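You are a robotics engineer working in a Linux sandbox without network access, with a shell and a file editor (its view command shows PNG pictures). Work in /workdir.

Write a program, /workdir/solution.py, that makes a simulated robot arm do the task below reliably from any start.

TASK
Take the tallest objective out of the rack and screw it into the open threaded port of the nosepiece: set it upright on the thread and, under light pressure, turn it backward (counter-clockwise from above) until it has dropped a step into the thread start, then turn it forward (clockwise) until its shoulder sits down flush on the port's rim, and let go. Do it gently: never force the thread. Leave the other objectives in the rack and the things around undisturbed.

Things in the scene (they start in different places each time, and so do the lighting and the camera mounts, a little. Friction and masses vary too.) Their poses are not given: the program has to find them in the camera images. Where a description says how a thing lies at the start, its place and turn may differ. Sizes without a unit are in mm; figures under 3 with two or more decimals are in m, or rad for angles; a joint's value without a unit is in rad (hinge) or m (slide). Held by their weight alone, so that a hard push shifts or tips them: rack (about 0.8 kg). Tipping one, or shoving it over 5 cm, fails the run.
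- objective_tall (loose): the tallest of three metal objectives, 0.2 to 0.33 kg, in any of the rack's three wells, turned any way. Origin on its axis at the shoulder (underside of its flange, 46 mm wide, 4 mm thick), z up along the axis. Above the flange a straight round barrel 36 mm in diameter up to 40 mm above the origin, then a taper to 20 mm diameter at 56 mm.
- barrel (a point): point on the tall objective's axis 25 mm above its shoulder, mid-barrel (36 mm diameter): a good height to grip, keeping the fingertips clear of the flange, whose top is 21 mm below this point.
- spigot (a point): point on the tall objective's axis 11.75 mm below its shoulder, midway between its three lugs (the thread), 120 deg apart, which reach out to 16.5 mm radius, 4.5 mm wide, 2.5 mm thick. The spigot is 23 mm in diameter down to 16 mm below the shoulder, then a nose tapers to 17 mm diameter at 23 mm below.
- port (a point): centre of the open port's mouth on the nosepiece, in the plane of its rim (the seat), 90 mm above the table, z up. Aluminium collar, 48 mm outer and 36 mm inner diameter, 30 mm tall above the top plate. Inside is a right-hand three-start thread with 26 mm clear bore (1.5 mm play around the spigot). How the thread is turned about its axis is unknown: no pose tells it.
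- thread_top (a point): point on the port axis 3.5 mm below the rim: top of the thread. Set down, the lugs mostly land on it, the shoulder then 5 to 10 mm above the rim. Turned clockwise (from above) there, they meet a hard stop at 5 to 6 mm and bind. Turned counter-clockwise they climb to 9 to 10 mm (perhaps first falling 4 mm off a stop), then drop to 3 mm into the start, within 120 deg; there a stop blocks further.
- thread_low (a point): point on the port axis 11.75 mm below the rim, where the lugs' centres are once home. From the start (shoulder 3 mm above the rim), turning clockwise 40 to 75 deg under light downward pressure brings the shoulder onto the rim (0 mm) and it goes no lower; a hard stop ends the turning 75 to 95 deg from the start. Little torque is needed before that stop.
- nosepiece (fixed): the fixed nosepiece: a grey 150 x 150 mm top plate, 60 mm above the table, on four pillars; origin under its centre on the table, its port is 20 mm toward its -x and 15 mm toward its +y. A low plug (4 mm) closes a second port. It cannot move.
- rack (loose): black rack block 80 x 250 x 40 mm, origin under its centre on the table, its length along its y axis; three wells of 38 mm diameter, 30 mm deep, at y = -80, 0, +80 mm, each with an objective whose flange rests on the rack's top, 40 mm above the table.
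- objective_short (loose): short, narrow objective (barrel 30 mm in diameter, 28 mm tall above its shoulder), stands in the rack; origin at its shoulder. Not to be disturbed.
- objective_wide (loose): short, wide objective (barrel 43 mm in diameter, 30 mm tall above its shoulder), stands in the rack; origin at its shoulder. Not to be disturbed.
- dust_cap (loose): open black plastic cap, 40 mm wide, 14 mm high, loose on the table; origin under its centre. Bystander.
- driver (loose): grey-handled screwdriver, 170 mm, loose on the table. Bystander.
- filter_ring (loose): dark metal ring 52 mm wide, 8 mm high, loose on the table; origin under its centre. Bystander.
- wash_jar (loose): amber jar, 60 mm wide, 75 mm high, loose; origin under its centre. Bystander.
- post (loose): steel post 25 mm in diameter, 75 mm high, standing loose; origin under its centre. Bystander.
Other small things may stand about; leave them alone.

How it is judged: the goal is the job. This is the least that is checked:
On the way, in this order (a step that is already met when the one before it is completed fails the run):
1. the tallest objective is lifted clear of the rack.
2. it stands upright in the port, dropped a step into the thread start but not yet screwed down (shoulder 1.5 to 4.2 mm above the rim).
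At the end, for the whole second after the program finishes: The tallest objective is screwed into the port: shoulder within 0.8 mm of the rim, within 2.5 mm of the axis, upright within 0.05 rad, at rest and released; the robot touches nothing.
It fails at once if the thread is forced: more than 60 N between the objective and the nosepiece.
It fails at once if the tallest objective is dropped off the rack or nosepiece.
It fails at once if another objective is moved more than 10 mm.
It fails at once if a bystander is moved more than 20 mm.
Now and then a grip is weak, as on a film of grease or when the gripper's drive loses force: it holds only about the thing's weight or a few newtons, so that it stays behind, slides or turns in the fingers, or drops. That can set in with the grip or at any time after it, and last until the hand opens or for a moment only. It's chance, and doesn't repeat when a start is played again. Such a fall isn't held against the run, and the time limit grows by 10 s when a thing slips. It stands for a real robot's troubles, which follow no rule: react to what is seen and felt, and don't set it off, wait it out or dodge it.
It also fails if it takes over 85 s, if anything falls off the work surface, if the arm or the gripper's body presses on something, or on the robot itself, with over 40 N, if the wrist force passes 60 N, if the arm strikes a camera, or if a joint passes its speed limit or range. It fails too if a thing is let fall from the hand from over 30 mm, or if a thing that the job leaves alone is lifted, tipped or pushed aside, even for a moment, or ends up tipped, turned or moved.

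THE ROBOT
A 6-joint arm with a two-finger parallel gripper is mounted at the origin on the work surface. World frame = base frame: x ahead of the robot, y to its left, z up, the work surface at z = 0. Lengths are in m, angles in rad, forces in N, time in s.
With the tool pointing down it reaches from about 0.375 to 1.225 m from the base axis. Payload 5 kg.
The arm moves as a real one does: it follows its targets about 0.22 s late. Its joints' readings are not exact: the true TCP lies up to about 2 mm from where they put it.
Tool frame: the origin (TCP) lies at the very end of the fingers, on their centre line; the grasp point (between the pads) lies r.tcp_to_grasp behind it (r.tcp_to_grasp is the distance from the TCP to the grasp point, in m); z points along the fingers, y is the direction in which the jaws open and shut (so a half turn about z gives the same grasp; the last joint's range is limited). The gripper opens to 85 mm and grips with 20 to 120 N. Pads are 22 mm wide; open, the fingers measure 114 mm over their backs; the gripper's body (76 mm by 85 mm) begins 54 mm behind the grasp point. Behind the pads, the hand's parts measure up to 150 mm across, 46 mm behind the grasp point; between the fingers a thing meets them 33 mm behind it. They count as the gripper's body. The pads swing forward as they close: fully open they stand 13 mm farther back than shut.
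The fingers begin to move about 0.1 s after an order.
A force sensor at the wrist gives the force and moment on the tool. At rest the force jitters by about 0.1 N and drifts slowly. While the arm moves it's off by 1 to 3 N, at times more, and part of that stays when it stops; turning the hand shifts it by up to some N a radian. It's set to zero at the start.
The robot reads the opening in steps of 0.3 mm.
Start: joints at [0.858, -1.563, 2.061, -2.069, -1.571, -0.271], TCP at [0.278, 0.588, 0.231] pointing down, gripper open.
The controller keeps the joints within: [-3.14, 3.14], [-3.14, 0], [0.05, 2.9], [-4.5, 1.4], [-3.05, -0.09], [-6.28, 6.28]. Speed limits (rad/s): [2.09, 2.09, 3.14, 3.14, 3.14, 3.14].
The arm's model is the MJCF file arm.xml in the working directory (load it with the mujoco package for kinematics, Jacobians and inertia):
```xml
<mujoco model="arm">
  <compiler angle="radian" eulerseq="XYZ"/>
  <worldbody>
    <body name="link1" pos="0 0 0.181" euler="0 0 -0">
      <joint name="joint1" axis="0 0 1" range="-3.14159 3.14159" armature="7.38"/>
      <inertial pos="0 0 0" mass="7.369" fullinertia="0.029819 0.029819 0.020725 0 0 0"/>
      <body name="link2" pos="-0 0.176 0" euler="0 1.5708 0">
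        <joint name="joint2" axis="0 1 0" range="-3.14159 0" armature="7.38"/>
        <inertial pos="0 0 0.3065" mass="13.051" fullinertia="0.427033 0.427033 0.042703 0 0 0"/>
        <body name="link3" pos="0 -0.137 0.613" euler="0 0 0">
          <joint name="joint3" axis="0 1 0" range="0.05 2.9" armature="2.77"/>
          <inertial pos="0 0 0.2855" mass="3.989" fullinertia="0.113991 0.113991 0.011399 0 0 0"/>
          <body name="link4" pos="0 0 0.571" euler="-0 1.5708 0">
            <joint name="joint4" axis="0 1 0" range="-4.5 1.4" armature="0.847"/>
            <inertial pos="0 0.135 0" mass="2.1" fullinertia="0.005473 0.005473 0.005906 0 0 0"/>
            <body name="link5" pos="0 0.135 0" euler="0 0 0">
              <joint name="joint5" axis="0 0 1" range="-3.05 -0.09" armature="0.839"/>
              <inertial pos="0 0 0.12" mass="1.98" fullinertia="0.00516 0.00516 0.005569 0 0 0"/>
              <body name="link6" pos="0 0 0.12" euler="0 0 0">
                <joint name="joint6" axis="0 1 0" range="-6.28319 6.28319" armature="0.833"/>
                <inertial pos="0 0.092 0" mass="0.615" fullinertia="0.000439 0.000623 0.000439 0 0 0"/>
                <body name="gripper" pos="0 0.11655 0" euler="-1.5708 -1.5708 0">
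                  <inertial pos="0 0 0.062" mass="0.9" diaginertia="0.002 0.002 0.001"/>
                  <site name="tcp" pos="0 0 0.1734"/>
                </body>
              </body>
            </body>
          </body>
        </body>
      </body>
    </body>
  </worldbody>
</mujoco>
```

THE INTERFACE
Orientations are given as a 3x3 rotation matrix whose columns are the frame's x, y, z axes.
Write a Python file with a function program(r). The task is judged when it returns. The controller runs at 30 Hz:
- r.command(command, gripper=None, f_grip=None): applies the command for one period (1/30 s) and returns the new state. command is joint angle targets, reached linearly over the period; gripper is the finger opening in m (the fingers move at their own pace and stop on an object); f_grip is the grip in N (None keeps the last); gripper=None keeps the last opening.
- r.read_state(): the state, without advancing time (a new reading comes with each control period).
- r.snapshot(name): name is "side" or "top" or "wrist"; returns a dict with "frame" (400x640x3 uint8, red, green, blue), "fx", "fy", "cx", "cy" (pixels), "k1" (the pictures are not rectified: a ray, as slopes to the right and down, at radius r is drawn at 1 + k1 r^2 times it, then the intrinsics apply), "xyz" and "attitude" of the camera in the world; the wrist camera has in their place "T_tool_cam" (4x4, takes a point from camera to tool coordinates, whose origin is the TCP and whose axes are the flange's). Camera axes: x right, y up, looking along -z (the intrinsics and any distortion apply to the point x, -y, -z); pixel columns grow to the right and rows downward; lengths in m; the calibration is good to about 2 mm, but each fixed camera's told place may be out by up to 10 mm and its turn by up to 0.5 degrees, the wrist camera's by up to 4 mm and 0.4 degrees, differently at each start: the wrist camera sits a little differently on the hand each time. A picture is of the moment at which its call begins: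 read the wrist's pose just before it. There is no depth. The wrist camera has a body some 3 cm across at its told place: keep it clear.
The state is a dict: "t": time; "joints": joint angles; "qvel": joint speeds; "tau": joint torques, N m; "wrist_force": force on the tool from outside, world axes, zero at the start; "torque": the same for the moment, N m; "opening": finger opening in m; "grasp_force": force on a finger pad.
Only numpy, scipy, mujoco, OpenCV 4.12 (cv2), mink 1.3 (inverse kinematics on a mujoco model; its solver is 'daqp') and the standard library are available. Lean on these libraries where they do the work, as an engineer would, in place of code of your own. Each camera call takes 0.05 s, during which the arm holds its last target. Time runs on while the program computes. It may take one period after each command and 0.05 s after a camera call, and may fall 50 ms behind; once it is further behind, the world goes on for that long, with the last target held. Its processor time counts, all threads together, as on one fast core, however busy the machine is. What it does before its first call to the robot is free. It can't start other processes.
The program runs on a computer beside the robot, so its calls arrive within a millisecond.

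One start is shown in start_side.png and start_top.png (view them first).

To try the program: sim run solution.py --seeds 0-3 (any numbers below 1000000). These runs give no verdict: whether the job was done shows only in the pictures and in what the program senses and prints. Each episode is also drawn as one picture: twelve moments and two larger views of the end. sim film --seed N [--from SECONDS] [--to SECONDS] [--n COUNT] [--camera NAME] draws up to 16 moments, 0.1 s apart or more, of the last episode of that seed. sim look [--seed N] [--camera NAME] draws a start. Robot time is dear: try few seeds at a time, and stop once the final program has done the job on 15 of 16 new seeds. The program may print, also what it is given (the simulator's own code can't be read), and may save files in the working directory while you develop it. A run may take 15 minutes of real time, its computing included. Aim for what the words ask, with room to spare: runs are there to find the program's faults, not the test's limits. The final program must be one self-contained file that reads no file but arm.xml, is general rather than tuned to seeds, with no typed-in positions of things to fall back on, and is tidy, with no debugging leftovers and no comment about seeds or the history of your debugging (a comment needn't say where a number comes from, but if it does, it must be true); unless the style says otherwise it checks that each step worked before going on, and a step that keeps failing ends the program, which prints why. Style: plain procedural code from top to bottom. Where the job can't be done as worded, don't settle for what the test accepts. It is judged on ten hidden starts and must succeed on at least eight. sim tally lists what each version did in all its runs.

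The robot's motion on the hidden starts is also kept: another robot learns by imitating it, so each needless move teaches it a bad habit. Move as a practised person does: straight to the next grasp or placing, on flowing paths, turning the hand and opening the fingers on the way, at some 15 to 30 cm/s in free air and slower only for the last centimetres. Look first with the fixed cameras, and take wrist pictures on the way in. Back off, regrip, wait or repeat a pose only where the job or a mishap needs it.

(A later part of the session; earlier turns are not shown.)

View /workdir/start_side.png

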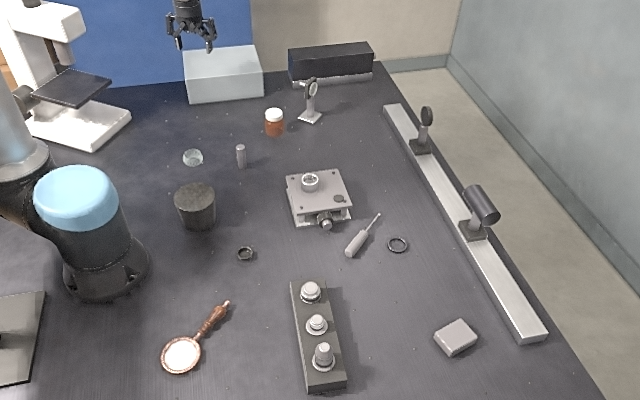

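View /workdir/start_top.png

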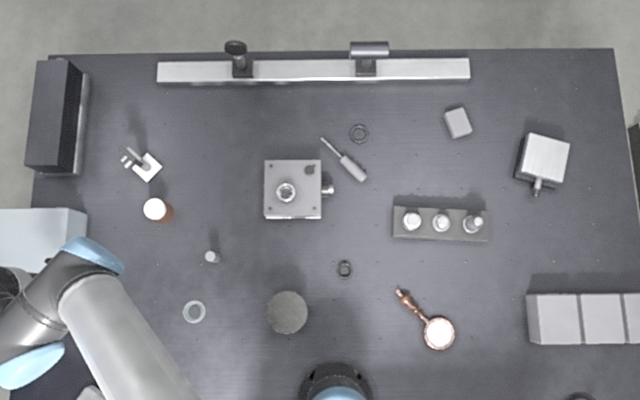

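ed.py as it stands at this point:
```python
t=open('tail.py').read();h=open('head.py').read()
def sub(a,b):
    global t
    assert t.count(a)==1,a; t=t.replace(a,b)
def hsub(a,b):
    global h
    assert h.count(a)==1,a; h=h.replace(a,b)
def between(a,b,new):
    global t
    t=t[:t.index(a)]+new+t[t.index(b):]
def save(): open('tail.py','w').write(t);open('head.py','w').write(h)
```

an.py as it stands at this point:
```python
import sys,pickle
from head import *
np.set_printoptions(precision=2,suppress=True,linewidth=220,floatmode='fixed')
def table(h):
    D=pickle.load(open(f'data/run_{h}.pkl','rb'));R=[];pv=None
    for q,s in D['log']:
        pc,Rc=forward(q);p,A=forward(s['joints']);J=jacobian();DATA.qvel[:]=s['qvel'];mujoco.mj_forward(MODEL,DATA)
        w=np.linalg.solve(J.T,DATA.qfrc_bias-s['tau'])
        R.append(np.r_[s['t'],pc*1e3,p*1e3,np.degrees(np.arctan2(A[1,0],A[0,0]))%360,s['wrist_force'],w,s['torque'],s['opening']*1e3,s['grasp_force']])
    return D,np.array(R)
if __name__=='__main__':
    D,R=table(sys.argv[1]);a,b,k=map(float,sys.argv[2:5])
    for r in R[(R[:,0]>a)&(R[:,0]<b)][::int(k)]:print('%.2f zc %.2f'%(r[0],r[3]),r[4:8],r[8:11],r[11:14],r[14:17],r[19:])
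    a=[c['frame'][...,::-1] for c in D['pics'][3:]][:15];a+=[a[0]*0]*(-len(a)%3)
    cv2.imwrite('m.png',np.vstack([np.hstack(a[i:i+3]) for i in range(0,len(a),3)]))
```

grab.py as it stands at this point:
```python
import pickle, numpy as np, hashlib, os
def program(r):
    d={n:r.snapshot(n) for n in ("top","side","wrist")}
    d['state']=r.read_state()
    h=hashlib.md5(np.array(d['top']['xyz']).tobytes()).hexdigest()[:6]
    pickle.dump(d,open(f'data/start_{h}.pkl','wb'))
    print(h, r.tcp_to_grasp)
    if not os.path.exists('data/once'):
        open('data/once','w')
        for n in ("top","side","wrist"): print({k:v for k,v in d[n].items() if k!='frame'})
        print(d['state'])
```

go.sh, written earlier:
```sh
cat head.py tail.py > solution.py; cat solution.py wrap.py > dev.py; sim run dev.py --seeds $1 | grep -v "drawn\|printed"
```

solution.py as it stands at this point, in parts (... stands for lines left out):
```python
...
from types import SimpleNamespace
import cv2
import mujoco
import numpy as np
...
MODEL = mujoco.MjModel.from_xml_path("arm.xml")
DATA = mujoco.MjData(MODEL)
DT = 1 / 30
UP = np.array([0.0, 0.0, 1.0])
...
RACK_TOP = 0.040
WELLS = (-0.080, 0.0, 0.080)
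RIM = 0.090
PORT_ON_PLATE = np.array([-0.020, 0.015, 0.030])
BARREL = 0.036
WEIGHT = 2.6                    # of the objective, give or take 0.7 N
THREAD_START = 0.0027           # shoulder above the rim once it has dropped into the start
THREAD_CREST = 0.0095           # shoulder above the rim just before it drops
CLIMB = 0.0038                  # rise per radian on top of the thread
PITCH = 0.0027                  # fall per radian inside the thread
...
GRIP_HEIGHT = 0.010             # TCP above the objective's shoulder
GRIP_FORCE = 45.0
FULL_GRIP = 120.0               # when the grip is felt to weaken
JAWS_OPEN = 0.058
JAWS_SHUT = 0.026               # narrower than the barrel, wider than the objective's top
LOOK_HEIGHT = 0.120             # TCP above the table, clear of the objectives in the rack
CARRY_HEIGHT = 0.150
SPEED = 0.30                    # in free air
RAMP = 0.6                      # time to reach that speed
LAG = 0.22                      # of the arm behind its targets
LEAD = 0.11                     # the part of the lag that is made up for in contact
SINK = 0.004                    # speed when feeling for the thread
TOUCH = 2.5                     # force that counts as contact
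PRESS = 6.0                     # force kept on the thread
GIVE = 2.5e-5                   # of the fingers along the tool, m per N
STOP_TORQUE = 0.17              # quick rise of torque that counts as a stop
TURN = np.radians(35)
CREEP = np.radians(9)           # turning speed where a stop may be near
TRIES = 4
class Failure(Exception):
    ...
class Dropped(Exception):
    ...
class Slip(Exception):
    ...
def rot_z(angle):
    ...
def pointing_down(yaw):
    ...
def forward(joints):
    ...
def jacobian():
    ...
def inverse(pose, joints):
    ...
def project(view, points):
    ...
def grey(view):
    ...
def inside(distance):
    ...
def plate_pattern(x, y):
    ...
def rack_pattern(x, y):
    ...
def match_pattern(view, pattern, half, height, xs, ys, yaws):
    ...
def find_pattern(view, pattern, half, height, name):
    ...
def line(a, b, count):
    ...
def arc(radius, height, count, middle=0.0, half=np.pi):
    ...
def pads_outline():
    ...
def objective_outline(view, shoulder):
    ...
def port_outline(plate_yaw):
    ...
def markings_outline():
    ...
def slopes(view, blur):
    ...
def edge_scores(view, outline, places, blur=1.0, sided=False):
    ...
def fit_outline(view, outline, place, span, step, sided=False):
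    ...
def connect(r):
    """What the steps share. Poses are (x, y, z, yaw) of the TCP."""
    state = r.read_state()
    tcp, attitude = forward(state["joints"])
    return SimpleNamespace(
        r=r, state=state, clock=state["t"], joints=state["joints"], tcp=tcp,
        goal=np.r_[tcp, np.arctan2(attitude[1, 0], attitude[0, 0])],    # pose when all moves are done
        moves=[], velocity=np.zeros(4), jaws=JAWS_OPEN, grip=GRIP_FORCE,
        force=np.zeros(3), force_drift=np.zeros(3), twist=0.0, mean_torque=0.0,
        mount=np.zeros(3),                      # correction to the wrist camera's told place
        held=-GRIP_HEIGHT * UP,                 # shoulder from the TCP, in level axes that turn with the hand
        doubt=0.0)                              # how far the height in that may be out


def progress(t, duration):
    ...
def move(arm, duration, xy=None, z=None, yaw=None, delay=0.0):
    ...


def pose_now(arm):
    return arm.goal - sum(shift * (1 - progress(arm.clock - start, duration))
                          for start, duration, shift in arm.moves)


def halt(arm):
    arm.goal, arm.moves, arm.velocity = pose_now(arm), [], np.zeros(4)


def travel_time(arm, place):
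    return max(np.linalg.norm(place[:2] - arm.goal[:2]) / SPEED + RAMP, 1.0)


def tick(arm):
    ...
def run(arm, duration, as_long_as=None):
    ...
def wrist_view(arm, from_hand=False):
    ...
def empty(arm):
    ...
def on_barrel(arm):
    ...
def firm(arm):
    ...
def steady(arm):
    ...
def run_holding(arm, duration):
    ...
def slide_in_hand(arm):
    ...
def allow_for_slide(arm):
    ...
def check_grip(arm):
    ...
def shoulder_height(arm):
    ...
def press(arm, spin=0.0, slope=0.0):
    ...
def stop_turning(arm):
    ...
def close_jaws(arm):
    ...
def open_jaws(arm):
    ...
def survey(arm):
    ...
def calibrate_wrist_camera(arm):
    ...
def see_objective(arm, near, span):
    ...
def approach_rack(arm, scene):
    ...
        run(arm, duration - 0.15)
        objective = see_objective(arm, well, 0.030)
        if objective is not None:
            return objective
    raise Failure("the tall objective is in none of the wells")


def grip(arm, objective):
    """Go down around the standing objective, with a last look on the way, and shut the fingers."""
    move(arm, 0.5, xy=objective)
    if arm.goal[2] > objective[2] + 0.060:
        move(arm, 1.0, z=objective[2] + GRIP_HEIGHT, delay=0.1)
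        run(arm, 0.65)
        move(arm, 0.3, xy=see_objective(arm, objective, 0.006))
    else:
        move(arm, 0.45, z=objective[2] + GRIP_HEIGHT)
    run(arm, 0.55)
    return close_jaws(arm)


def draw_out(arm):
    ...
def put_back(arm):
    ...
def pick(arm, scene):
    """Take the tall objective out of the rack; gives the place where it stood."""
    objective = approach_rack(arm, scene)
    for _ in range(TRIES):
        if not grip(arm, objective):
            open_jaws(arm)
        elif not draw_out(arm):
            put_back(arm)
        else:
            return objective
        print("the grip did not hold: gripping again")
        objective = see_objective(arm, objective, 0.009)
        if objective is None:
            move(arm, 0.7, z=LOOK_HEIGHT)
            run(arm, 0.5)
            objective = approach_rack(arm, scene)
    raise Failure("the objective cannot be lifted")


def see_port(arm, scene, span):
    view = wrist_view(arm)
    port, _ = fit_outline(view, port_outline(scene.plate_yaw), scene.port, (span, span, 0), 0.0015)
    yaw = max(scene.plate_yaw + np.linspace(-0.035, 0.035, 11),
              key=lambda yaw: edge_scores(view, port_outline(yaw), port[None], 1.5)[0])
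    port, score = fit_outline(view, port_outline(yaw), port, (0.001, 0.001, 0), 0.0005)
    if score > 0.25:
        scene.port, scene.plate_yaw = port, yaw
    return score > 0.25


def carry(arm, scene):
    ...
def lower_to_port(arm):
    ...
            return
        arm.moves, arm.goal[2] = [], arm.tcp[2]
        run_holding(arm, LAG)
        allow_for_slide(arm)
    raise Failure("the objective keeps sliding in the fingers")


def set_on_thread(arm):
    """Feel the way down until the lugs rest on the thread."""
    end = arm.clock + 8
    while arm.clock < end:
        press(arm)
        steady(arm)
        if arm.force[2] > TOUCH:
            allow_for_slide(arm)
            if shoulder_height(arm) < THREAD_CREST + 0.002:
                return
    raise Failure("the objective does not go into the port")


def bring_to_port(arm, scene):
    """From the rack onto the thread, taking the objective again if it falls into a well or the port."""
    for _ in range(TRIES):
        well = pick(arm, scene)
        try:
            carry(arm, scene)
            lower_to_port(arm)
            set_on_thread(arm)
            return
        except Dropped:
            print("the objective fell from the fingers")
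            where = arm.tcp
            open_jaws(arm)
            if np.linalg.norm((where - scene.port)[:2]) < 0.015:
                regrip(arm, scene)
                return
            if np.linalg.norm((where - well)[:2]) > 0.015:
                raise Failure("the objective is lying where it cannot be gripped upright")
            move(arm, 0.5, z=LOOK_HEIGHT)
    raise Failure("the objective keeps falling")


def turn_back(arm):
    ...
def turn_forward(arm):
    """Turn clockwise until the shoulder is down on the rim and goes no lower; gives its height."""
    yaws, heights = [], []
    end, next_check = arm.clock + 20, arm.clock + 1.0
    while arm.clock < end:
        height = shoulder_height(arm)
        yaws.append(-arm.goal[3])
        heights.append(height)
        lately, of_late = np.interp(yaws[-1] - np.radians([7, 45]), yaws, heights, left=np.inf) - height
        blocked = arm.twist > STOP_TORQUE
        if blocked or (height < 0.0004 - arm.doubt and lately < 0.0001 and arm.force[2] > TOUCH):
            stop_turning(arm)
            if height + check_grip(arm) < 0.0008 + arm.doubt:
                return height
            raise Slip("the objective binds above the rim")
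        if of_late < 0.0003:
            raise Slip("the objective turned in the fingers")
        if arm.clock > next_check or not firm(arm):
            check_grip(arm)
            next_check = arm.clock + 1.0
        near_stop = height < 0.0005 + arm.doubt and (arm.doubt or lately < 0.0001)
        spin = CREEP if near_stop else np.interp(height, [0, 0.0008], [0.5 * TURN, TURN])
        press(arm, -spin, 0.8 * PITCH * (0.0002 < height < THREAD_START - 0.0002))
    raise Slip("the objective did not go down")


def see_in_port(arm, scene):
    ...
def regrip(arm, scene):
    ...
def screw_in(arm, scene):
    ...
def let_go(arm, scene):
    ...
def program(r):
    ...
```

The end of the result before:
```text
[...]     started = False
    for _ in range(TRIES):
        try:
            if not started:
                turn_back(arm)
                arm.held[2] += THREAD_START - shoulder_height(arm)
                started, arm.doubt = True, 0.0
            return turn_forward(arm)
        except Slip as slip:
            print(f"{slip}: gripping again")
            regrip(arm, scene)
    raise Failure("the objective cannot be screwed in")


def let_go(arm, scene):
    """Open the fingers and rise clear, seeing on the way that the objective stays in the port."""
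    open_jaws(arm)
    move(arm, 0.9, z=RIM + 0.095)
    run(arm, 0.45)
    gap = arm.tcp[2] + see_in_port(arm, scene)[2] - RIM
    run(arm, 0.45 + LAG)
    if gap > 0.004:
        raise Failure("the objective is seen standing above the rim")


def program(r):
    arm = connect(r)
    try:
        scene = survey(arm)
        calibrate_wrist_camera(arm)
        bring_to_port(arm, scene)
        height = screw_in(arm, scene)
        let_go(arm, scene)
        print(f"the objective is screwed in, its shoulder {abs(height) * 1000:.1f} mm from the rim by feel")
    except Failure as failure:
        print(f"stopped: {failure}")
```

```bash
cd /workdir; python - <<'E'
from ed import *
sub('''            set_on_thread(arm)
            return
''','''            set_on_thread(arm)
            if arm.grip == FULL_GRIP or arm.doubt:
                print("the grip gave on the way, so the objective may hang askew: gripping again")
                regrip(arm, scene)
            return
''')
sub("def grip(arm","def grasp(arm");sub("if not grip(arm","if not grasp(arm")
sub("        lately, of_late = np.interp(yaws[-1] - np.radians([7, 45]), yaws, heights, left=np.inf) - height\n",
"""        fall_in_7_deg, fall_in_45_deg = np.interp(yaws[-1] - np.radians([7, 45]), yaws, heights, np.inf) - height
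        level = fall_in_7_deg < 0.0001
""")
t2=__import__('ed');t2.t=t2.t.replace("lately < 0.0001","level").replace("of_late","fall_in_45_deg")
sub("def see_port(arm, scene, span):\n",'def see_port(arm, scene, span):\n    """Refine the port\'s place from a wrist picture; true if it was seen."""\n')
sub("def halt(arm):\n",'def halt(arm):\n    """Drop what is left of the ordered moves."""\n')
sub('"the objective is lying where it cannot be gripped upright"','"the objective fell outside the rack and the port, and cannot be stood up"')
sub('''        force=np.zeros(3), force_drift=np.zeros(3), twist=0.0, mean_torque=0.0,
''','''        force=np.zeros(3),                      # on the held objective from what it touches
        twist=0.0,                              # quick change of the torque about the vertical
        force_drift=np.zeros(3), mean_torque=0.0,
''')
save()
E
cat > v12.py <<'E'
from an import *
import glob
for f in glob.glob('data/run_*.pkl'):
    P=pickle.load(open(f,'rb'))['pics'];k,y=find_pattern(P[0],rack_pattern,.125,.065,'');c=P[3];T=c['T_tool_cam']
    p,Q=forward(c['state']['joints']);v=dict(c,xyz=p+Q@T[:3,3],attitude=Q@T[:3,:3])
    W=[np.r_[k[:2],.04]+rot_z(y)@[0,w,0] for w in WELLS]
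    print(np.sort([fit_outline(v,objective_outline(v,w),w,(.03,.03,0),.0015)[1] for w in W]))
E
python v12.py; echo '{}' > data/inject
sh go.sh 100-107 | grep -v "draw_out\|pick t\|lower_to"
```

```text
[0.36 0.45 0.56]
[0.35 0.42 0.60]
[0.04 0.34 0.52]
[0.34 0.43 0.54]
[0.22 0.45 0.52]
[0.16 0.45 0.56]
[0.18 0.43 0.54]
[0.04 0.33 0.56]
[0.05 0.33 0.56]
[0.33 0.42 0.53]
[0.33 0.46 0.55]
[0.33 0.46 0.56]
seed 100: ran (21.12 s)
  peaks (forces smoothed over 0.04 s; joint_speed as a share of its limit): {'wrist_N': 9.14, 'joint_speed': 0.31}
    carry t=8.3 h=49.04 yaw=109 F=[ 1.9 -2.  -0.6] tw=0.00 held=[ -0.5   0.1 -10.8] xy=[478.5 223.4] 0.30/19.4 0.31/0.4 0.39/0.3 0.39/0.1
    set_on_thread t=10.4 h=9.57 yaw=109 F=[-1.7 -1.8  3.4] tw=-0.00 held=[ -0.5   0.1 -10.8] xy=[478.5 223.4] 0.50/0.2
    turn_back t=16.1 h=2.24 yaw=199 F=[-2.2 -1.2  7.3] tw=0.00 held=[ -0.5   0.1 -10.8] xy=[478.1 222.2] 0.47/0.1 0.47/0.1 0.40/0.2 0.38/0.0 0.44/0.2 0.44/0.2 0.43/0.2
    turn_forward t=18.4 h=0.08 yaw=136 F=[ 0.1 -1.3  6.6] tw=0.00 held=[ -0.5   0.1 -10.3] xy=[478.  222.2] 0.36/0.5 0.43/0.4 0.45/0.3
    let_go t=19.8 h=83.23 yaw=136 F=[1.1 0.3 1.7] tw=0.00 held=[ -0.5   0.1 -10.3] xy=[478.  222.2] 0.38/2.0 0.38/0.1 gap=3.0
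    the objective is screwed in, its shoulder 0.1 mm from the rim by feel
    log ce5cc7 weak [] 0
seed 101: ran (9.27 s, 0.05 s of it while the program computed)
  peaks (forces smoothed over 0.04 s; joint_speed as a share of its limit): {'wrist_N': 10.51, 'joint_speed': 0.33}
    carry t=8.0 h=49.06 yaw=109 F=[-0.2 -2.2 -0.5] tw=0.01 held=[  0.2   0.3 -10.8] xy=[549.9 202. ] 0.12/13.1 0.16/0.1 0.16/13.5 0.21/1.7
    stopped: the wrist camera does not find the port
    log 2eb186 weak [] 0
seed 102: ran (21.65 s)
  peaks (forces smoothed over 0.04 s; joint_speed as a share of its limit): {'wrist_N': 10.07, 'joint_speed': 0.34}
    carry t=8.2 h=49.04 yaw=99 F=[ 1.2 -3.8  0.2] tw=-0.01 held=[  0.2   0.4 -10.8] xy=[438.5 216.1] 0.42/8.9 0.42/0.2 0.42/0.6 0.42/0.1
    set_on_thread t=10.5 h=8.69 yaw=99 F=[-0.9 -0.5  3.5] tw=-0.00 held=[  0.2   0.4 -10.8] xy=[438.5 216.1] 0.57/0.2
    turn_back t=16.7 h=2.34 yaw=208 F=[-0.8 -0.1  5.8] tw=-0.00 held=[  0.2   0.4 -10.8] xy=[438.3 215.7] 0.56/0.2 0.55/0.1 0.54/0.1 0.56/0.1 0.55/0.2 0.54/0.2 0.55/0.2
    turn_forward t=18.9 h=0.08 yaw=147 F=[ 0.2 -0.4  5.6] tw=0.01 held=[  0.2   0.4 -10.4] xy=[438.3 215.7] 0.56/0.2 0.54/0.2 0.53/0.3
    let_go t=20.4 h=83.11 yaw=147 F=[1.1 0.9 1.4] tw=0.01 held=[  0.2   0.4 -10.4] xy=[438.3 215.7] 0.52/5.7 0.52/0.3 gap=-0.7
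    the objective is screwed in, its shoulder 0.1 mm from the rim by feel
    log 2e9d9d weak [] 0
seed 103: ran (20.53 s, 0.15 s of it while the program computed)
  peaks (forces smoothed over 0.04 s; joint_speed as a share of its limit): {'wrist_N': 9.61, 'joint_speed': 0.38}
    carry t=11.0 h=49.05 yaw=97 F=[ 0.2 -4.3  0.4] tw=0.01 held=[  0.2   0.1 -10.8] xy=[490.2 275.8] 0.48/13.3 0.47/0.1 0.36/0.3 0.36/0.1
    set_on_thread t=14.9 h=2.38 yaw=97 F=[-0.7 -1.   3.1] tw=-0.02 held=[  0.2   0.1 -10.8] xy=[490.2 275.8] 0.55/0.1
    turn_back t=15.5 h=2.35 yaw=100 F=[-4.  -2.6  8.6] tw=-0.21 held=[  0.2   0.1 -10.8] xy=[490.1 275.7] 0.55/0.1
    turn_forward t=17.8 h=0.23 yaw=32 F=[-1.7 -0.3  9. ] tw=0.01 held=[  0.2   0.1 -10.4] xy=[490.  275.7] 0.58/0.4 0.57/0.2 0.54/0.2
    let_go t=19.2 h=83.14 yaw=32 F=[0.9 0.5 1.9] tw=-0.00 held=[  0.2   0.1 -10.4] xy=[490.  275.7] 0.59/4.7 0.59/0.0 gap=0.1
    the objective is screwed in, its shoulder 0.2 mm from the rim by feel
    log 3f6c14 weak [] 0
seed 104: ran (20.09 s, 0.14 s of it while the program computed)
  peaks (forces smoothed over 0.04 s; joint_speed as a share of its limit): {'wrist_N': 9.86, 'joint_speed': 0.36}
    carry t=8.5 h=49.05 yaw=80 F=[ 0.3 -2.8 -0.1] tw=0.00 held=[  0.   -0.1 -10.8] xy=[620.6 278. ] 0.45/15.6 0.45/0.1 0.44/0.2 0.45/0.2
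    set_on_thread t=11.4 h=6.56 yaw=80 F=[-1.  -0.2  3.9] tw=-0.03 held=[  0.   -0.1 -10.8] xy=[620.6 278. ] 0.54/0.2
    turn_back t=15.2 h=2.78 yaw=146 F=[-0.4 -0.2  4.3] tw=-0.01 held=[  0.   -0.1 -10.8] xy=[620.2 277.8] 0.52/0.1 0.48/0.1 0.48/0.1 0.48/0.0 0.48/0.1
    turn_forward t=17.4 h=0.07 yaw=87 F=[ 0.  -0.7  5.5] tw=0.01 held=[  0.   -0.1 -10.8] xy=[620.2 277.8] 0.48/0.1 0.52/0.3 0.53/0.3
    let_go t=18.8 h=82.74 yaw=87 F=[0.4 0.5 1.9] tw=-0.00 held=[  0.   -0.1 -10.8] xy=[620.2 277.8] 0.53/4.5 0.53/0.1 gap=0.2
    the objective is screwed in, its shoulder 0.1 mm from the rim by feel
    log f85744 weak [] 0
seed 105: ran (18.11 s, 0.07 s of it while the program computed)
  peaks (forces smoothed over 0.04 s; joint_speed as a share of its limit): {'wrist_N': 10.18, 'joint_speed': 0.32}
    carry t=7.6 h=48.96 yaw=97 F=[-0.  -1.7 -0.8] tw=-0.00 held=[ -0.1   0.2 -10.8] xy=[606.9 123.9] 0.43/9.1 0.47/0.1 0.36/0.5 0.36/0.0
    set_on_thread t=10.1 h=8.23 yaw=97 F=[-1.  -0.7  2.8] tw=-0.01 held=[ -0.1   0.2 -10.8] xy=[606.9 123.9] 0.56/0.4
    turn_back t=13.2 h=2.59 yaw=139 F=[-0.7  0.1  5.3] tw=-0.01 held=[ -0.1   0.2 -10.8] xy=[606.7 123.6] 0.52/0.2 0.48/0.1 0.49/0.2 0.48/0.2
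    turn_forward t=15.4 h=0.12 yaw=78 F=[-1.3 -1.3  6.1] tw=-0.01 held=[ -0.1   0.2 -10.7] xy=[606.7 123.6] 0.52/0.2 0.55/0.5 0.56/0.5
    let_go t=16.8 h=82.90 yaw=78 F=[1.3 0.1 2.1] tw=-0.00 held=[ -0.1   0.2 -10.7] xy=[606.7 123.6] 0.53/4.1 0.53/0.1 gap=0.8
    the objective is screwed in, its shoulder 0.1 mm from the rim by feel
    log b557cb weak [] 0
seed 106: ran (16.62 s, 0.05 s of it while the program computed)
  peaks (forces smoothed over 0.04 s; joint_speed as a share of its limit): {'wrist_N': 11.52, 'joint_speed': 0.37}
    carry t=7.3 h=49.05 yaw=74 F=[-0.4 -1.7 -0.2] tw=0.00 held=[  0.    0.3 -10.8] xy=[607.7  91.3] 0.40/15.7 0.41/0.1 0.41/0.3 0.41/0.0
    set_on_thread t=9.4 h=9.50 yaw=74 F=[ 0.1 -0.3  3.4] tw=-0.00 held=[  0.    0.3 -10.8] xy=[607.7  91.3] 0.52/0.0
    turn_back t=11.8 h=2.74 yaw=92 F=[-0.6  0.1  5.4] tw=-0.01 held=[  0.    0.3 -10.8] xy=[607.7  91.3] 0.52/0.1 0.48/0.1 0.50/0.1
    turn_forward t=13.9 h=0.13 yaw=34 F=[0.1 0.  6.5] tw=0.02 held=[  0.    0.3 -10.9] xy=[607.7  91.3] 0.53/0.2 0.55/0.3
    let_go t=15.3 h=82.69 yaw=34 F=[1.2 0.4 1.4] tw=0.01 held=[  0.    0.3 -10.9] xy=[607.7  91.3] 0.48/4.9 0.48/0.1 gap=-0.2
    the objective is screwed in, its shoulder 0.1 mm from the rim by feel
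    log 4a62a1 weak [] 0
seed 107: ran (18.52 s, 0.05 s of it while the program computed)
  peaks (forces smoothed over 0.04 s; joint_speed as a share of its limit): {'wrist_N': 11.15, 'joint_speed': 0.38}
    carry t=8.2 h=49.03 yaw=93 F=[ 0.5 -4.3 -0.3] tw=-0.00 held=[  0.1   0.2 -10.8] xy=[468.1 279.6] 0.39/16.1 0.39/0.1 0.45/1.4 0.45/0.2
    set_on_thread t=10.7 h=8.28 yaw=93 F=[ 0.  -0.7  3.1] tw=-0.01 held=[  0.1   0.2 -10.8] xy=[468.1 279.6] 0.53/0.0
    turn_back t=13.7 h=2.57 yaw=130 F=[-0.7 -0.2  5.1] tw=-0.01 held=[  0.1   0.2 -10.8] xy=[468.1 279.6] 0.53/0.1 0.55/0.0 0.55/0.0 0.55/0.1
    turn_forward t=15.8 h=0.10 yaw=71 F=[-0.8 -0.1  5.9] tw=-0.02 held=[  0.1   0.2 -10.7] xy=[468.1 279.6] 0.53/0.1 0.43/0.1 0.41/0.1
    let_go t=17.2 h=82.86 yaw=71 F=[0.4 0.7 1.2] tw=-0.03 held=[  0.1   0.2 -10.7] xy=[468.1 279.6] 0.43/3.9 0.43/0.1 gap=1.0
    the objective is screwed in, its shoulder 0.1 mm from the rim by feel
    log 345133 weak [] 0
8 run
```

```bash
cd /workdir; cat > v13.py <<'E'
from an import *
ims=[]
for h in('2eb186','3f6c14','ce5cc7'):
    P=pickle.load(open(f'data/run_{h}.pkl','rb'))['pics']
    for c in P[:2]:
        pl,y=find_pattern(c,plate_pattern,.11,.06,'');print(h,pl*1e3,y,(pl+rot_z(y)@PORT_ON_PLATE)*1e3,find_pattern(P[0],rack_pattern,.125,.065,''))
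    for c in P[3:10]:print(round(c['state']['t'],1),forward(c['state']['joints'])[0]*1e3)
    ims.append(np.hstack([P[i]['frame'][...,::-1] for i in((0,3,4) if h=='3f6c14' else (0,7,8))]))
cv2.imwrite('m.png',np.vstack(ims))
E
python v13.py
```

View /workdir/m.png

```text
2eb186 [563.00 223.00  60.00] 1.65 [549.63 201.88  90.00] (array([ 0.53, -0.17,  0.07]), np.float64(0.32999999999999996))
2eb186 [567.00 217.00  60.00] 0.09 [545.73 230.14  90.00] (array([ 0.53, -0.17,  0.07]), np.float64(0.32999999999999996))
3.4 [ 543.87 -219.55  149.23]
4.0 [ 558.43 -245.68  103.49]
5.0 [ 558.70 -245.88   50.51]
5.5 [ 558.26 -245.55   60.03]
7.6 [551.87 142.06 149.89]
7.8 [550.57 177.38 149.86]
3f6c14 [512.00 282.00  60.00] 0.36 [488.00 288.99  90.00] (array([ 0.47, -0.35,  0.07]), np.float64(0.12))
3f6c14 [502.00 290.00  60.00] 0.36 [478.00 296.99  90.00] (array([ 0.47, -0.35,  0.07]), np.float64(0.12))
3.7 [ 469.13 -321.38  147.91]
4.5 [ 467.12 -289.31  120.23]
5.5 [ 480.29 -395.28  120.35]
6.2 [ 483.14 -445.87  102.69]
7.1 [ 482.75 -448.20   50.53]
7.6 [ 482.42 -447.70   59.95]
10.7 [488.75 229.37 150.02]
ce5cc7 [485.00 182.00  60.00] 5.819999999999999 [473.81 204.36  90.00] (array([ 0.58, -0.21,  0.07]), np.float64(3.4799999999999995))
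ce5cc7 [480.00 183.00  60.00] 5.85 [468.14 205.01  90.00] (array([ 0.58, -0.21,  0.07]), np.float64(3.4799999999999995))
3.6 [ 600.56 -259.18  149.20]
4.2 [ 615.71 -276.10  103.61]
5.2 [ 615.82 -273.84   50.53]
5.7 [ 615.38 -273.49   59.99]
8.0 [492.04 146.92 149.84]
8.1 [481.36 180.90 149.82]
8.3 [476.84 202.16 149.81]
```

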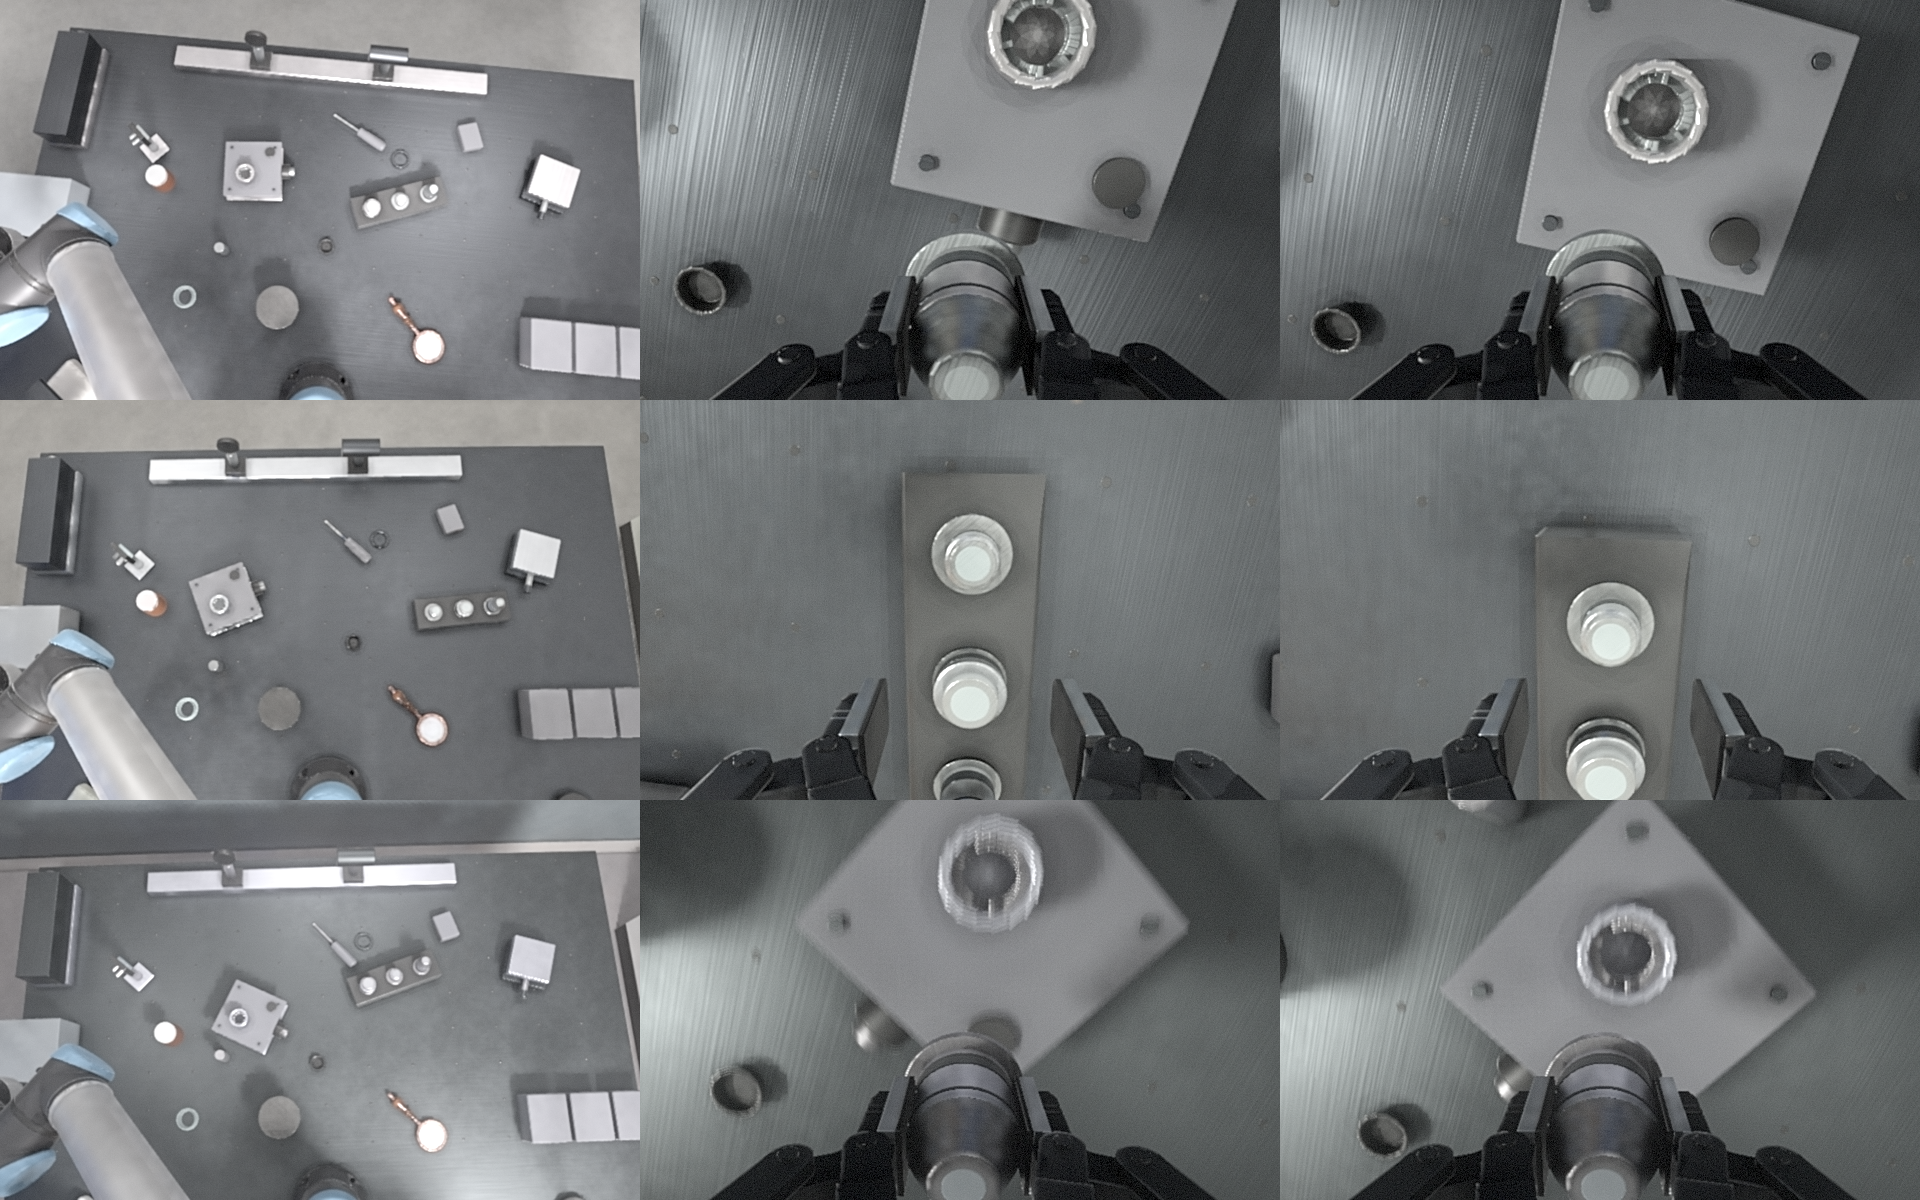

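```bash
cd /workdir; sim run grab.py --seeds 200-223 | tail -1
cat > v14.py <<'E'
from an import *
import glob
S=[pickle.load(open(f,'rb'))['pics'][:3] for f in sorted(glob.glob('data/run_*.pkl'))]+[[d['top'],d['side'],d['wrist']] for d in(pickle.load(open(f,'rb')) for f in sorted(glob.glob('data/start_*.pkl')))]
for top,side,w in S:
    pl,y=find_pattern(top,plate_pattern,.11,.06,'');y=(y+.78)%(np.pi/2)-.78
    near=np.arange(-.122,.122,.002)
    q=np.array([match_pattern(top,plate_pattern,.11,.06,pl[0]+near,pl[1]+near,[y+k*np.pi/2])[0] for k in range(4)])
    near=np.arange(-.064,.064,.002)
    q2=np.array([match_pattern(top,plate_pattern,.056,.06,pl[0]+near,pl[1]+near,[y+k*np.pi/2])[0] for k in range(4)])
    k,y=find_pattern(top,rack_pattern,.125,.065,'');W=[np.r_[k[:2],.04]+rot_z(y)@[0,w,0] for w in WELLS]
    near=np.arange(-.137,.137,.002);rs=match_pattern(top,rack_pattern,.125,.065,k[0]+near,k[1]+near,[y])[0]
    s=np.array([fit_outline(side,objective_outline(side,w),w,(.032,.032,0),.002)[1] for w in W])
    disc=np.vstack([arc(r,.022,16)[:,:3] for r in(.005,.01,.015)])
    b=np.array([cv2.remap(grey(top),project(top,disc+w)[None].astype(np.float32),None,cv2.INTER_LINEAR).mean() for w in W])
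    T=w['T_tool_cam'];A=pointing_down(0);d,ps=fit_outline(dict(w, xyz=A@T[:3, 3], attitude=A@T[:3, :3]), pads_outline(), np.zeros(3), [.005] * 3, .001)
    print('%.3f %.2f rack %.2f'%(q[0]-q[1:].max(),q2[0]-q2[1:].max(),rs),s,b/b.mean(),s.argmax(),b.argmin(),int(max(project(side,w)[1] for w in W)),d*1e3,'%.2f'%ps)
E
python v14.py
cat > v15.py <<'E'
from an import *
for h in 'ce5cc7 2e9d9d f85744 b557cb 4a62a1 345133 ec7ad8 77e922 8ede0d d11701 150591'.split():
    D,R=table(h);P=D['pics'];w=P[2];T=w['T_tool_cam'];A=pointing_down(0)
    d,_=fit_outline(dict(w, xyz=A@T[:3, 3], attitude=A@T[:3, :3]), pads_outline(), np.zeros(3), [.005] * 3, .001);m=-A@d
    def V(c):
        p,Q=forward(c['state']['joints']);return dict(c,xyz=p+Q@(T[:3,3]+m),attitude=Q@T[:3,:3])
    k,y=find_pattern(P[0],rack_pattern,.125,.065,'');v=V(P[3]);o=[]
    for w in WELLS:
        w=np.r_[k[:2],.04]+rot_z(y)@[0,w,0];q,s=fit_outline(v,objective_outline(v,w),w,(.03,.03,0),.0015);sg=v['xyz']-q;Z=rot_z(np.arctan2(sg[1],sg[0])).T;M=markings_outline()
        o.append((s,fit_outline(v,np.c_[M[:,:3]@Z,M[:,3:]@Z],q,(.001,.001,0),.0005,True)[1]))
    print(h,np.array(sorted(o)).ravel())
    plate,yaw=find_pattern(P[0],plate_pattern,.11,.06,'');port=plate+rot_z(yaw)@PORT_ON_PLATE;out=[]
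    for c in P[7:11]:
        v=V(c)
        if not out:port,_=fit_outline(v,port_outline(yaw),port,(.03,.03,0),.0015)
        u=project(v,port_outline(yaw)[:,:3]+port);ok=(u[:,1]<215)|((u[:,1]<265)&(abs(u[:,0]-320)>75))
        s,y,q=max((lambda f:(f[1],y,tuple(f[0])))(fit_outline(v,port_outline(y)[ok],port,(.003,.003,0),.001)) for y in yaw+np.arange(-.03,.03,.004))
        out.append(np.r_[np.array(q[:2])*1e3-R[-1,1:3],s])
    print('   ',*out)
E
python v15.py
```

```text
24 run
0.020 0.43 rack 0.50 [0.33 0.50 0.33] [1.09 0.84 1.07] 1 1 273 [-0.56  1.11 -0.33] 0.64
0.026 0.41 rack 0.67 [0.35 0.26 0.51] [1.04 1.04 0.92] 2 2 277 [-4.22 -0.78 -3.44] 0.58
0.023 0.51 rack 0.51 [0.36 0.33 0.49] [1.13 1.07 0.80] 2 2 301 [ 1.00  0.44 -5.00] 0.58
0.006 0.10 rack 0.55 [0.55 0.38 0.33] [0.84 1.07 1.09] 0 0 293 [-2.22 -0.33 -0.11] 0.56
0.020 0.48 rack 0.54 [0.31 0.56 0.33] [1.04 0.85 1.11] 1 1 351 [-0.56 -1.11 -2.44] 0.53
0.026 0.61 rack 0.63 [0.28 0.35 0.31] [0.77 1.13 1.10] 1 0 392 [-2.11 -1.67 -1.11] 0.56
0.013 0.22 rack 0.56 [0.31 0.35 0.44] [1.11 1.11 0.78] 2 2 346 [-0.11 -0.56  0.33] 0.58
0.035 0.43 rack 0.73 [0.30 0.51 0.35] [1.15 0.80 1.05] 1 1 293 [-2.11  2.67 -1.22] 0.52
0.028 0.54 rack 0.63 [0.31 0.32 0.53] [1.00 1.09 0.90] 2 2 338 [-3.56 -0.33 -1.22] 0.54
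0.022 0.33 rack 0.56 [0.34 0.50 0.31] [1.19 0.78 1.03] 1 1 379 [-3.00  2.56 -3.56] 0.57
0.022 0.52 rack 0.62 [0.53 0.37 0.33] [0.86 1.09 1.05] 0 0 276 [-2.67 -1.22 -0.22] 0.57
0.014 0.02 rack 0.57 [0.29 0.35 0.47] [1.10 1.06 0.84] 2 2 288 [ 0.33 -0.22 -4.22] 0.56
0.019 0.36 rack 0.54 [0.36 0.53 0.29] [1.07 0.78 1.15] 1 1 332 [ 2.11 -1.00 -2.78] 0.62
0.029 0.56 rack 0.64 [0.34 0.33 0.51] [1.05 1.09 0.86] 2 2 301 [-0.56 -1.33  1.11] 0.54
0.026 0.58 rack 0.54 [0.28 0.54 0.32] [1.12 0.84 1.03] 1 1 332 [-0.78  0.11 -0.33] 0.57
0.003 0.13 rack 0.56 [0.43 0.47 0.33] [1.11 0.81 1.08] 1 1 304 [ 0.22 -3.44 -1.11] 0.57
0.031 0.55 rack 0.60 [0.32 0.35 0.52] [1.11 1.04 0.84] 2 2 309 [-3.00  0.56 -0.67] 0.63
0.008 0.17 rack 0.61 [0.33 0.52 0.32] [1.02 0.86 1.13] 1 1 348 [-1.56  1.56 -0.11] 0.59
0.022 0.42 rack 0.54 [0.52 0.29 0.34] [0.79 1.12 1.09] 0 0 330 [-0.67 -1.56 -0.11] 0.57
0.034 0.45 rack 0.71 [0.35 0.55 0.34] [1.08 0.84 1.08] 1 1 357 [-2.44  1.33  0.00] 0.53
0.011 0.02 rack 0.65 [0.34 0.27 0.53] [1.08 1.09 0.83] 2 2 286 [ 1.33 -2.22 -3.67] 0.57
0.031 0.58 rack 0.55 [0.30 0.43 0.32] [1.02 0.82 1.16] 1 1 278 [-2.78 -2.11 -0.11] 0.57
-0.002 -0.50 rack 0.57 [0.35 0.57 0.36] [1.08 0.86 1.06] 1 1 315 [-0.22  3.33 -2.56] 0.59
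0.029 0.57 rack 0.62 [0.34 0.55 0.34] [1.05 0.90 1.06] 1 1 346 [-1.67 -0.56 -4.56] 0.57
0.034 0.63 rack 0.56 [0.46 0.26 0.34] [0.89 1.07 1.04] 0 0 274 [ 1.00 -0.78 -1.33] 0.55
0.033 0.61 rack 0.60 [0.52 0.33 0.41] [0.88 1.09 1.02] 0 0 348 [ 2.67  2.44 -0.78] 0.63
0.011 0.50 rack 0.62 [0.51 0.35 0.35] [0.79 1.10 1.11] 0 0 347 [-3.56  2.00 -2.44] 0.56
0.018 0.32 rack 0.61 [0.56 0.33 0.34] [0.77 1.13 1.10] 0 0 330 [-1.44 -0.56 -0.33] 0.57
0.027 0.39 rack 0.65 [0.33 0.55 0.33] [1.02 0.88 1.10] 1 1 341 [-0.56  0.89  0.11] 0.61
0.016 0.12 rack 0.62 [0.31 0.56 0.36] [1.07 0.84 1.09] 1 1 308 [ 0.11 -0.56  0.44] 0.66
0.008 0.05 rack 0.59 [0.35 0.39 0.56] [1.08 1.11 0.81] 2 2 332 [-3.00 -2.44 -1.11] 0.60
0.013 0.22 rack 0.59 [0.32 0.51 0.33] [1.04 0.86 1.11] 1 1 358 [-0.33 -1.67 -3.33] 0.55
0.028 0.53 rack 0.64 [0.46 0.29 0.36] [0.79 1.09 1.12] 0 0 342 [ 1.33  0.78 -0.67] 0.49
0.020 0.22 rack 0.59 [0.33 0.51 0.35] [1.04 0.81 1.16] 1 1 289 [-1.44 -1.56 -2.22] 0.63
0.020 0.47 rack 0.58 [0.36 0.35 0.55] [1.09 1.13 0.77] 2 2 381 [-3.11 -0.33 -3.56] 0.62
0.035 0.65 rack 0.64 [0.36 0.56 0.37] [1.09 0.86 1.05] 1 1 293 [ 0.89  0.33 -2.56] 0.52
0.010 -0.29 rack 0.55 [0.51 0.35 0.32] [0.75 1.14 1.11] 0 0 368 [ 0.44 -0.22 -2.56] 0.65
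0.023 0.38 rack 0.64 [0.30 0.29 0.47] [1.11 1.07 0.82] 2 2 307 [ 0.33  0.78 -2.56] 0.61
0.019 0.38 rack 0.64 [0.34 0.35 0.54] [1.03 1.10 0.87] 2 2 321 [-0.89  1.00 -2.11] 0.61
0.031 0.49 rack 0.62 [0.49 0.29 0.33] [0.78 1.13 1.09] 0 0 285 [-4.33  2.11 -0.33] 0.60
0.029 0.56 rack 0.66 [0.31 0.36 0.52] [1.10 1.03 0.87] 2 2 289 [2.67 2.22 0.67] 0.62
0.023 0.41 rack 0.66 [0.34 0.31 0.53] [1.10 1.13 0.77] 2 2 276 [ 0.56  1.11 -2.00] 0.55
0.024 0.59 rack 0.64 [0.51 0.28 0.32] [0.80 1.13 1.08] 0 0 304 [ 1.11 -1.67  1.56] 0.59
0.022 0.42 rack 0.59 [0.34 0.54 0.31] [1.11 0.85 1.05] 1 1 334 [-1.11  1.00 -2.56] 0.64
ce5cc7 [ 0.12 -0.03  0.45 -0.01  0.47  0.11]
    [0.27 1.02 0.32] [0.38 1.36 0.44] [0.93 0.80 0.50] [ 0.82 -0.64  0.46]
2e9d9d [ 0.15  0.01  0.50 -0.02  0.58  0.34]
    [-0.46 -0.17  0.45] [-0.12  0.05  0.51] [-0.01  1.38  0.52] [0.10 1.38 0.50]
f85744 [0.34 0.05 0.45 0.01 0.57 0.41]
    [ 0.16 -0.03  0.46] [0.38 0.19 0.52] [ 0.27 -0.14  0.49] [2.16 3.19 0.47]
b557cb [ 0.34  0.08  0.45 -0.02  0.59  0.39]
    [-0.28  0.22  0.51] [-0.17 -0.00  0.55] [-0.06 -1.56  0.54] [-0.06 -1.89  0.52]
4a62a1 [0.04 0.00 0.33 0.04 0.55 0.36]
    [-0.27 -0.20  0.41] [-0.27  0.02  0.45] [ 0.18 -0.09  0.50] [-0.04 -0.20  0.51]
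345133 [ 0.35  0.04  0.43 -0.05  0.57  0.33]
    [-0.69  0.15  0.40] [-0.13 -0.18  0.48] [-0.46  1.04  0.50] [-1.46  4.15  0.47]
ec7ad8 [ 0.18  0.00  0.43 -0.04  0.53  0.33]
    [0.59 1.20 0.43] [0.70 0.75 0.52] [1.04 0.75 0.53] [-0.96  3.53  0.59]
77e922 [ 0.32  0.00  0.44 -0.06  0.56  0.35]
    [-0.20 -0.01  0.48] [-0.20 -0.12  0.51] [0.57 1.10 0.50] [1.35 3.21 0.67]
8ede0d [0.04 0.00 0.34 0.06 0.57 0.38]
    [-0.45  0.13  0.49] [-0.56  0.02  0.52] [-0.45 -0.21  0.53] [0.66 1.57 0.58]
d11701 [ 0.36  0.06  0.44 -0.04  0.56  0.37]
    [0.08 0.64 0.45] [0.53 0.20 0.48] [0.41 0.53 0.55] [-0.70  3.53  0.62]
150591 [ 0.22 -0.02  0.43  0.01  0.52  0.25]
    [1.55 1.61 0.43] [1.55 1.61 0.53] [1.89 0.50 0.58] [ 0.89 -0.39  0.52]
```

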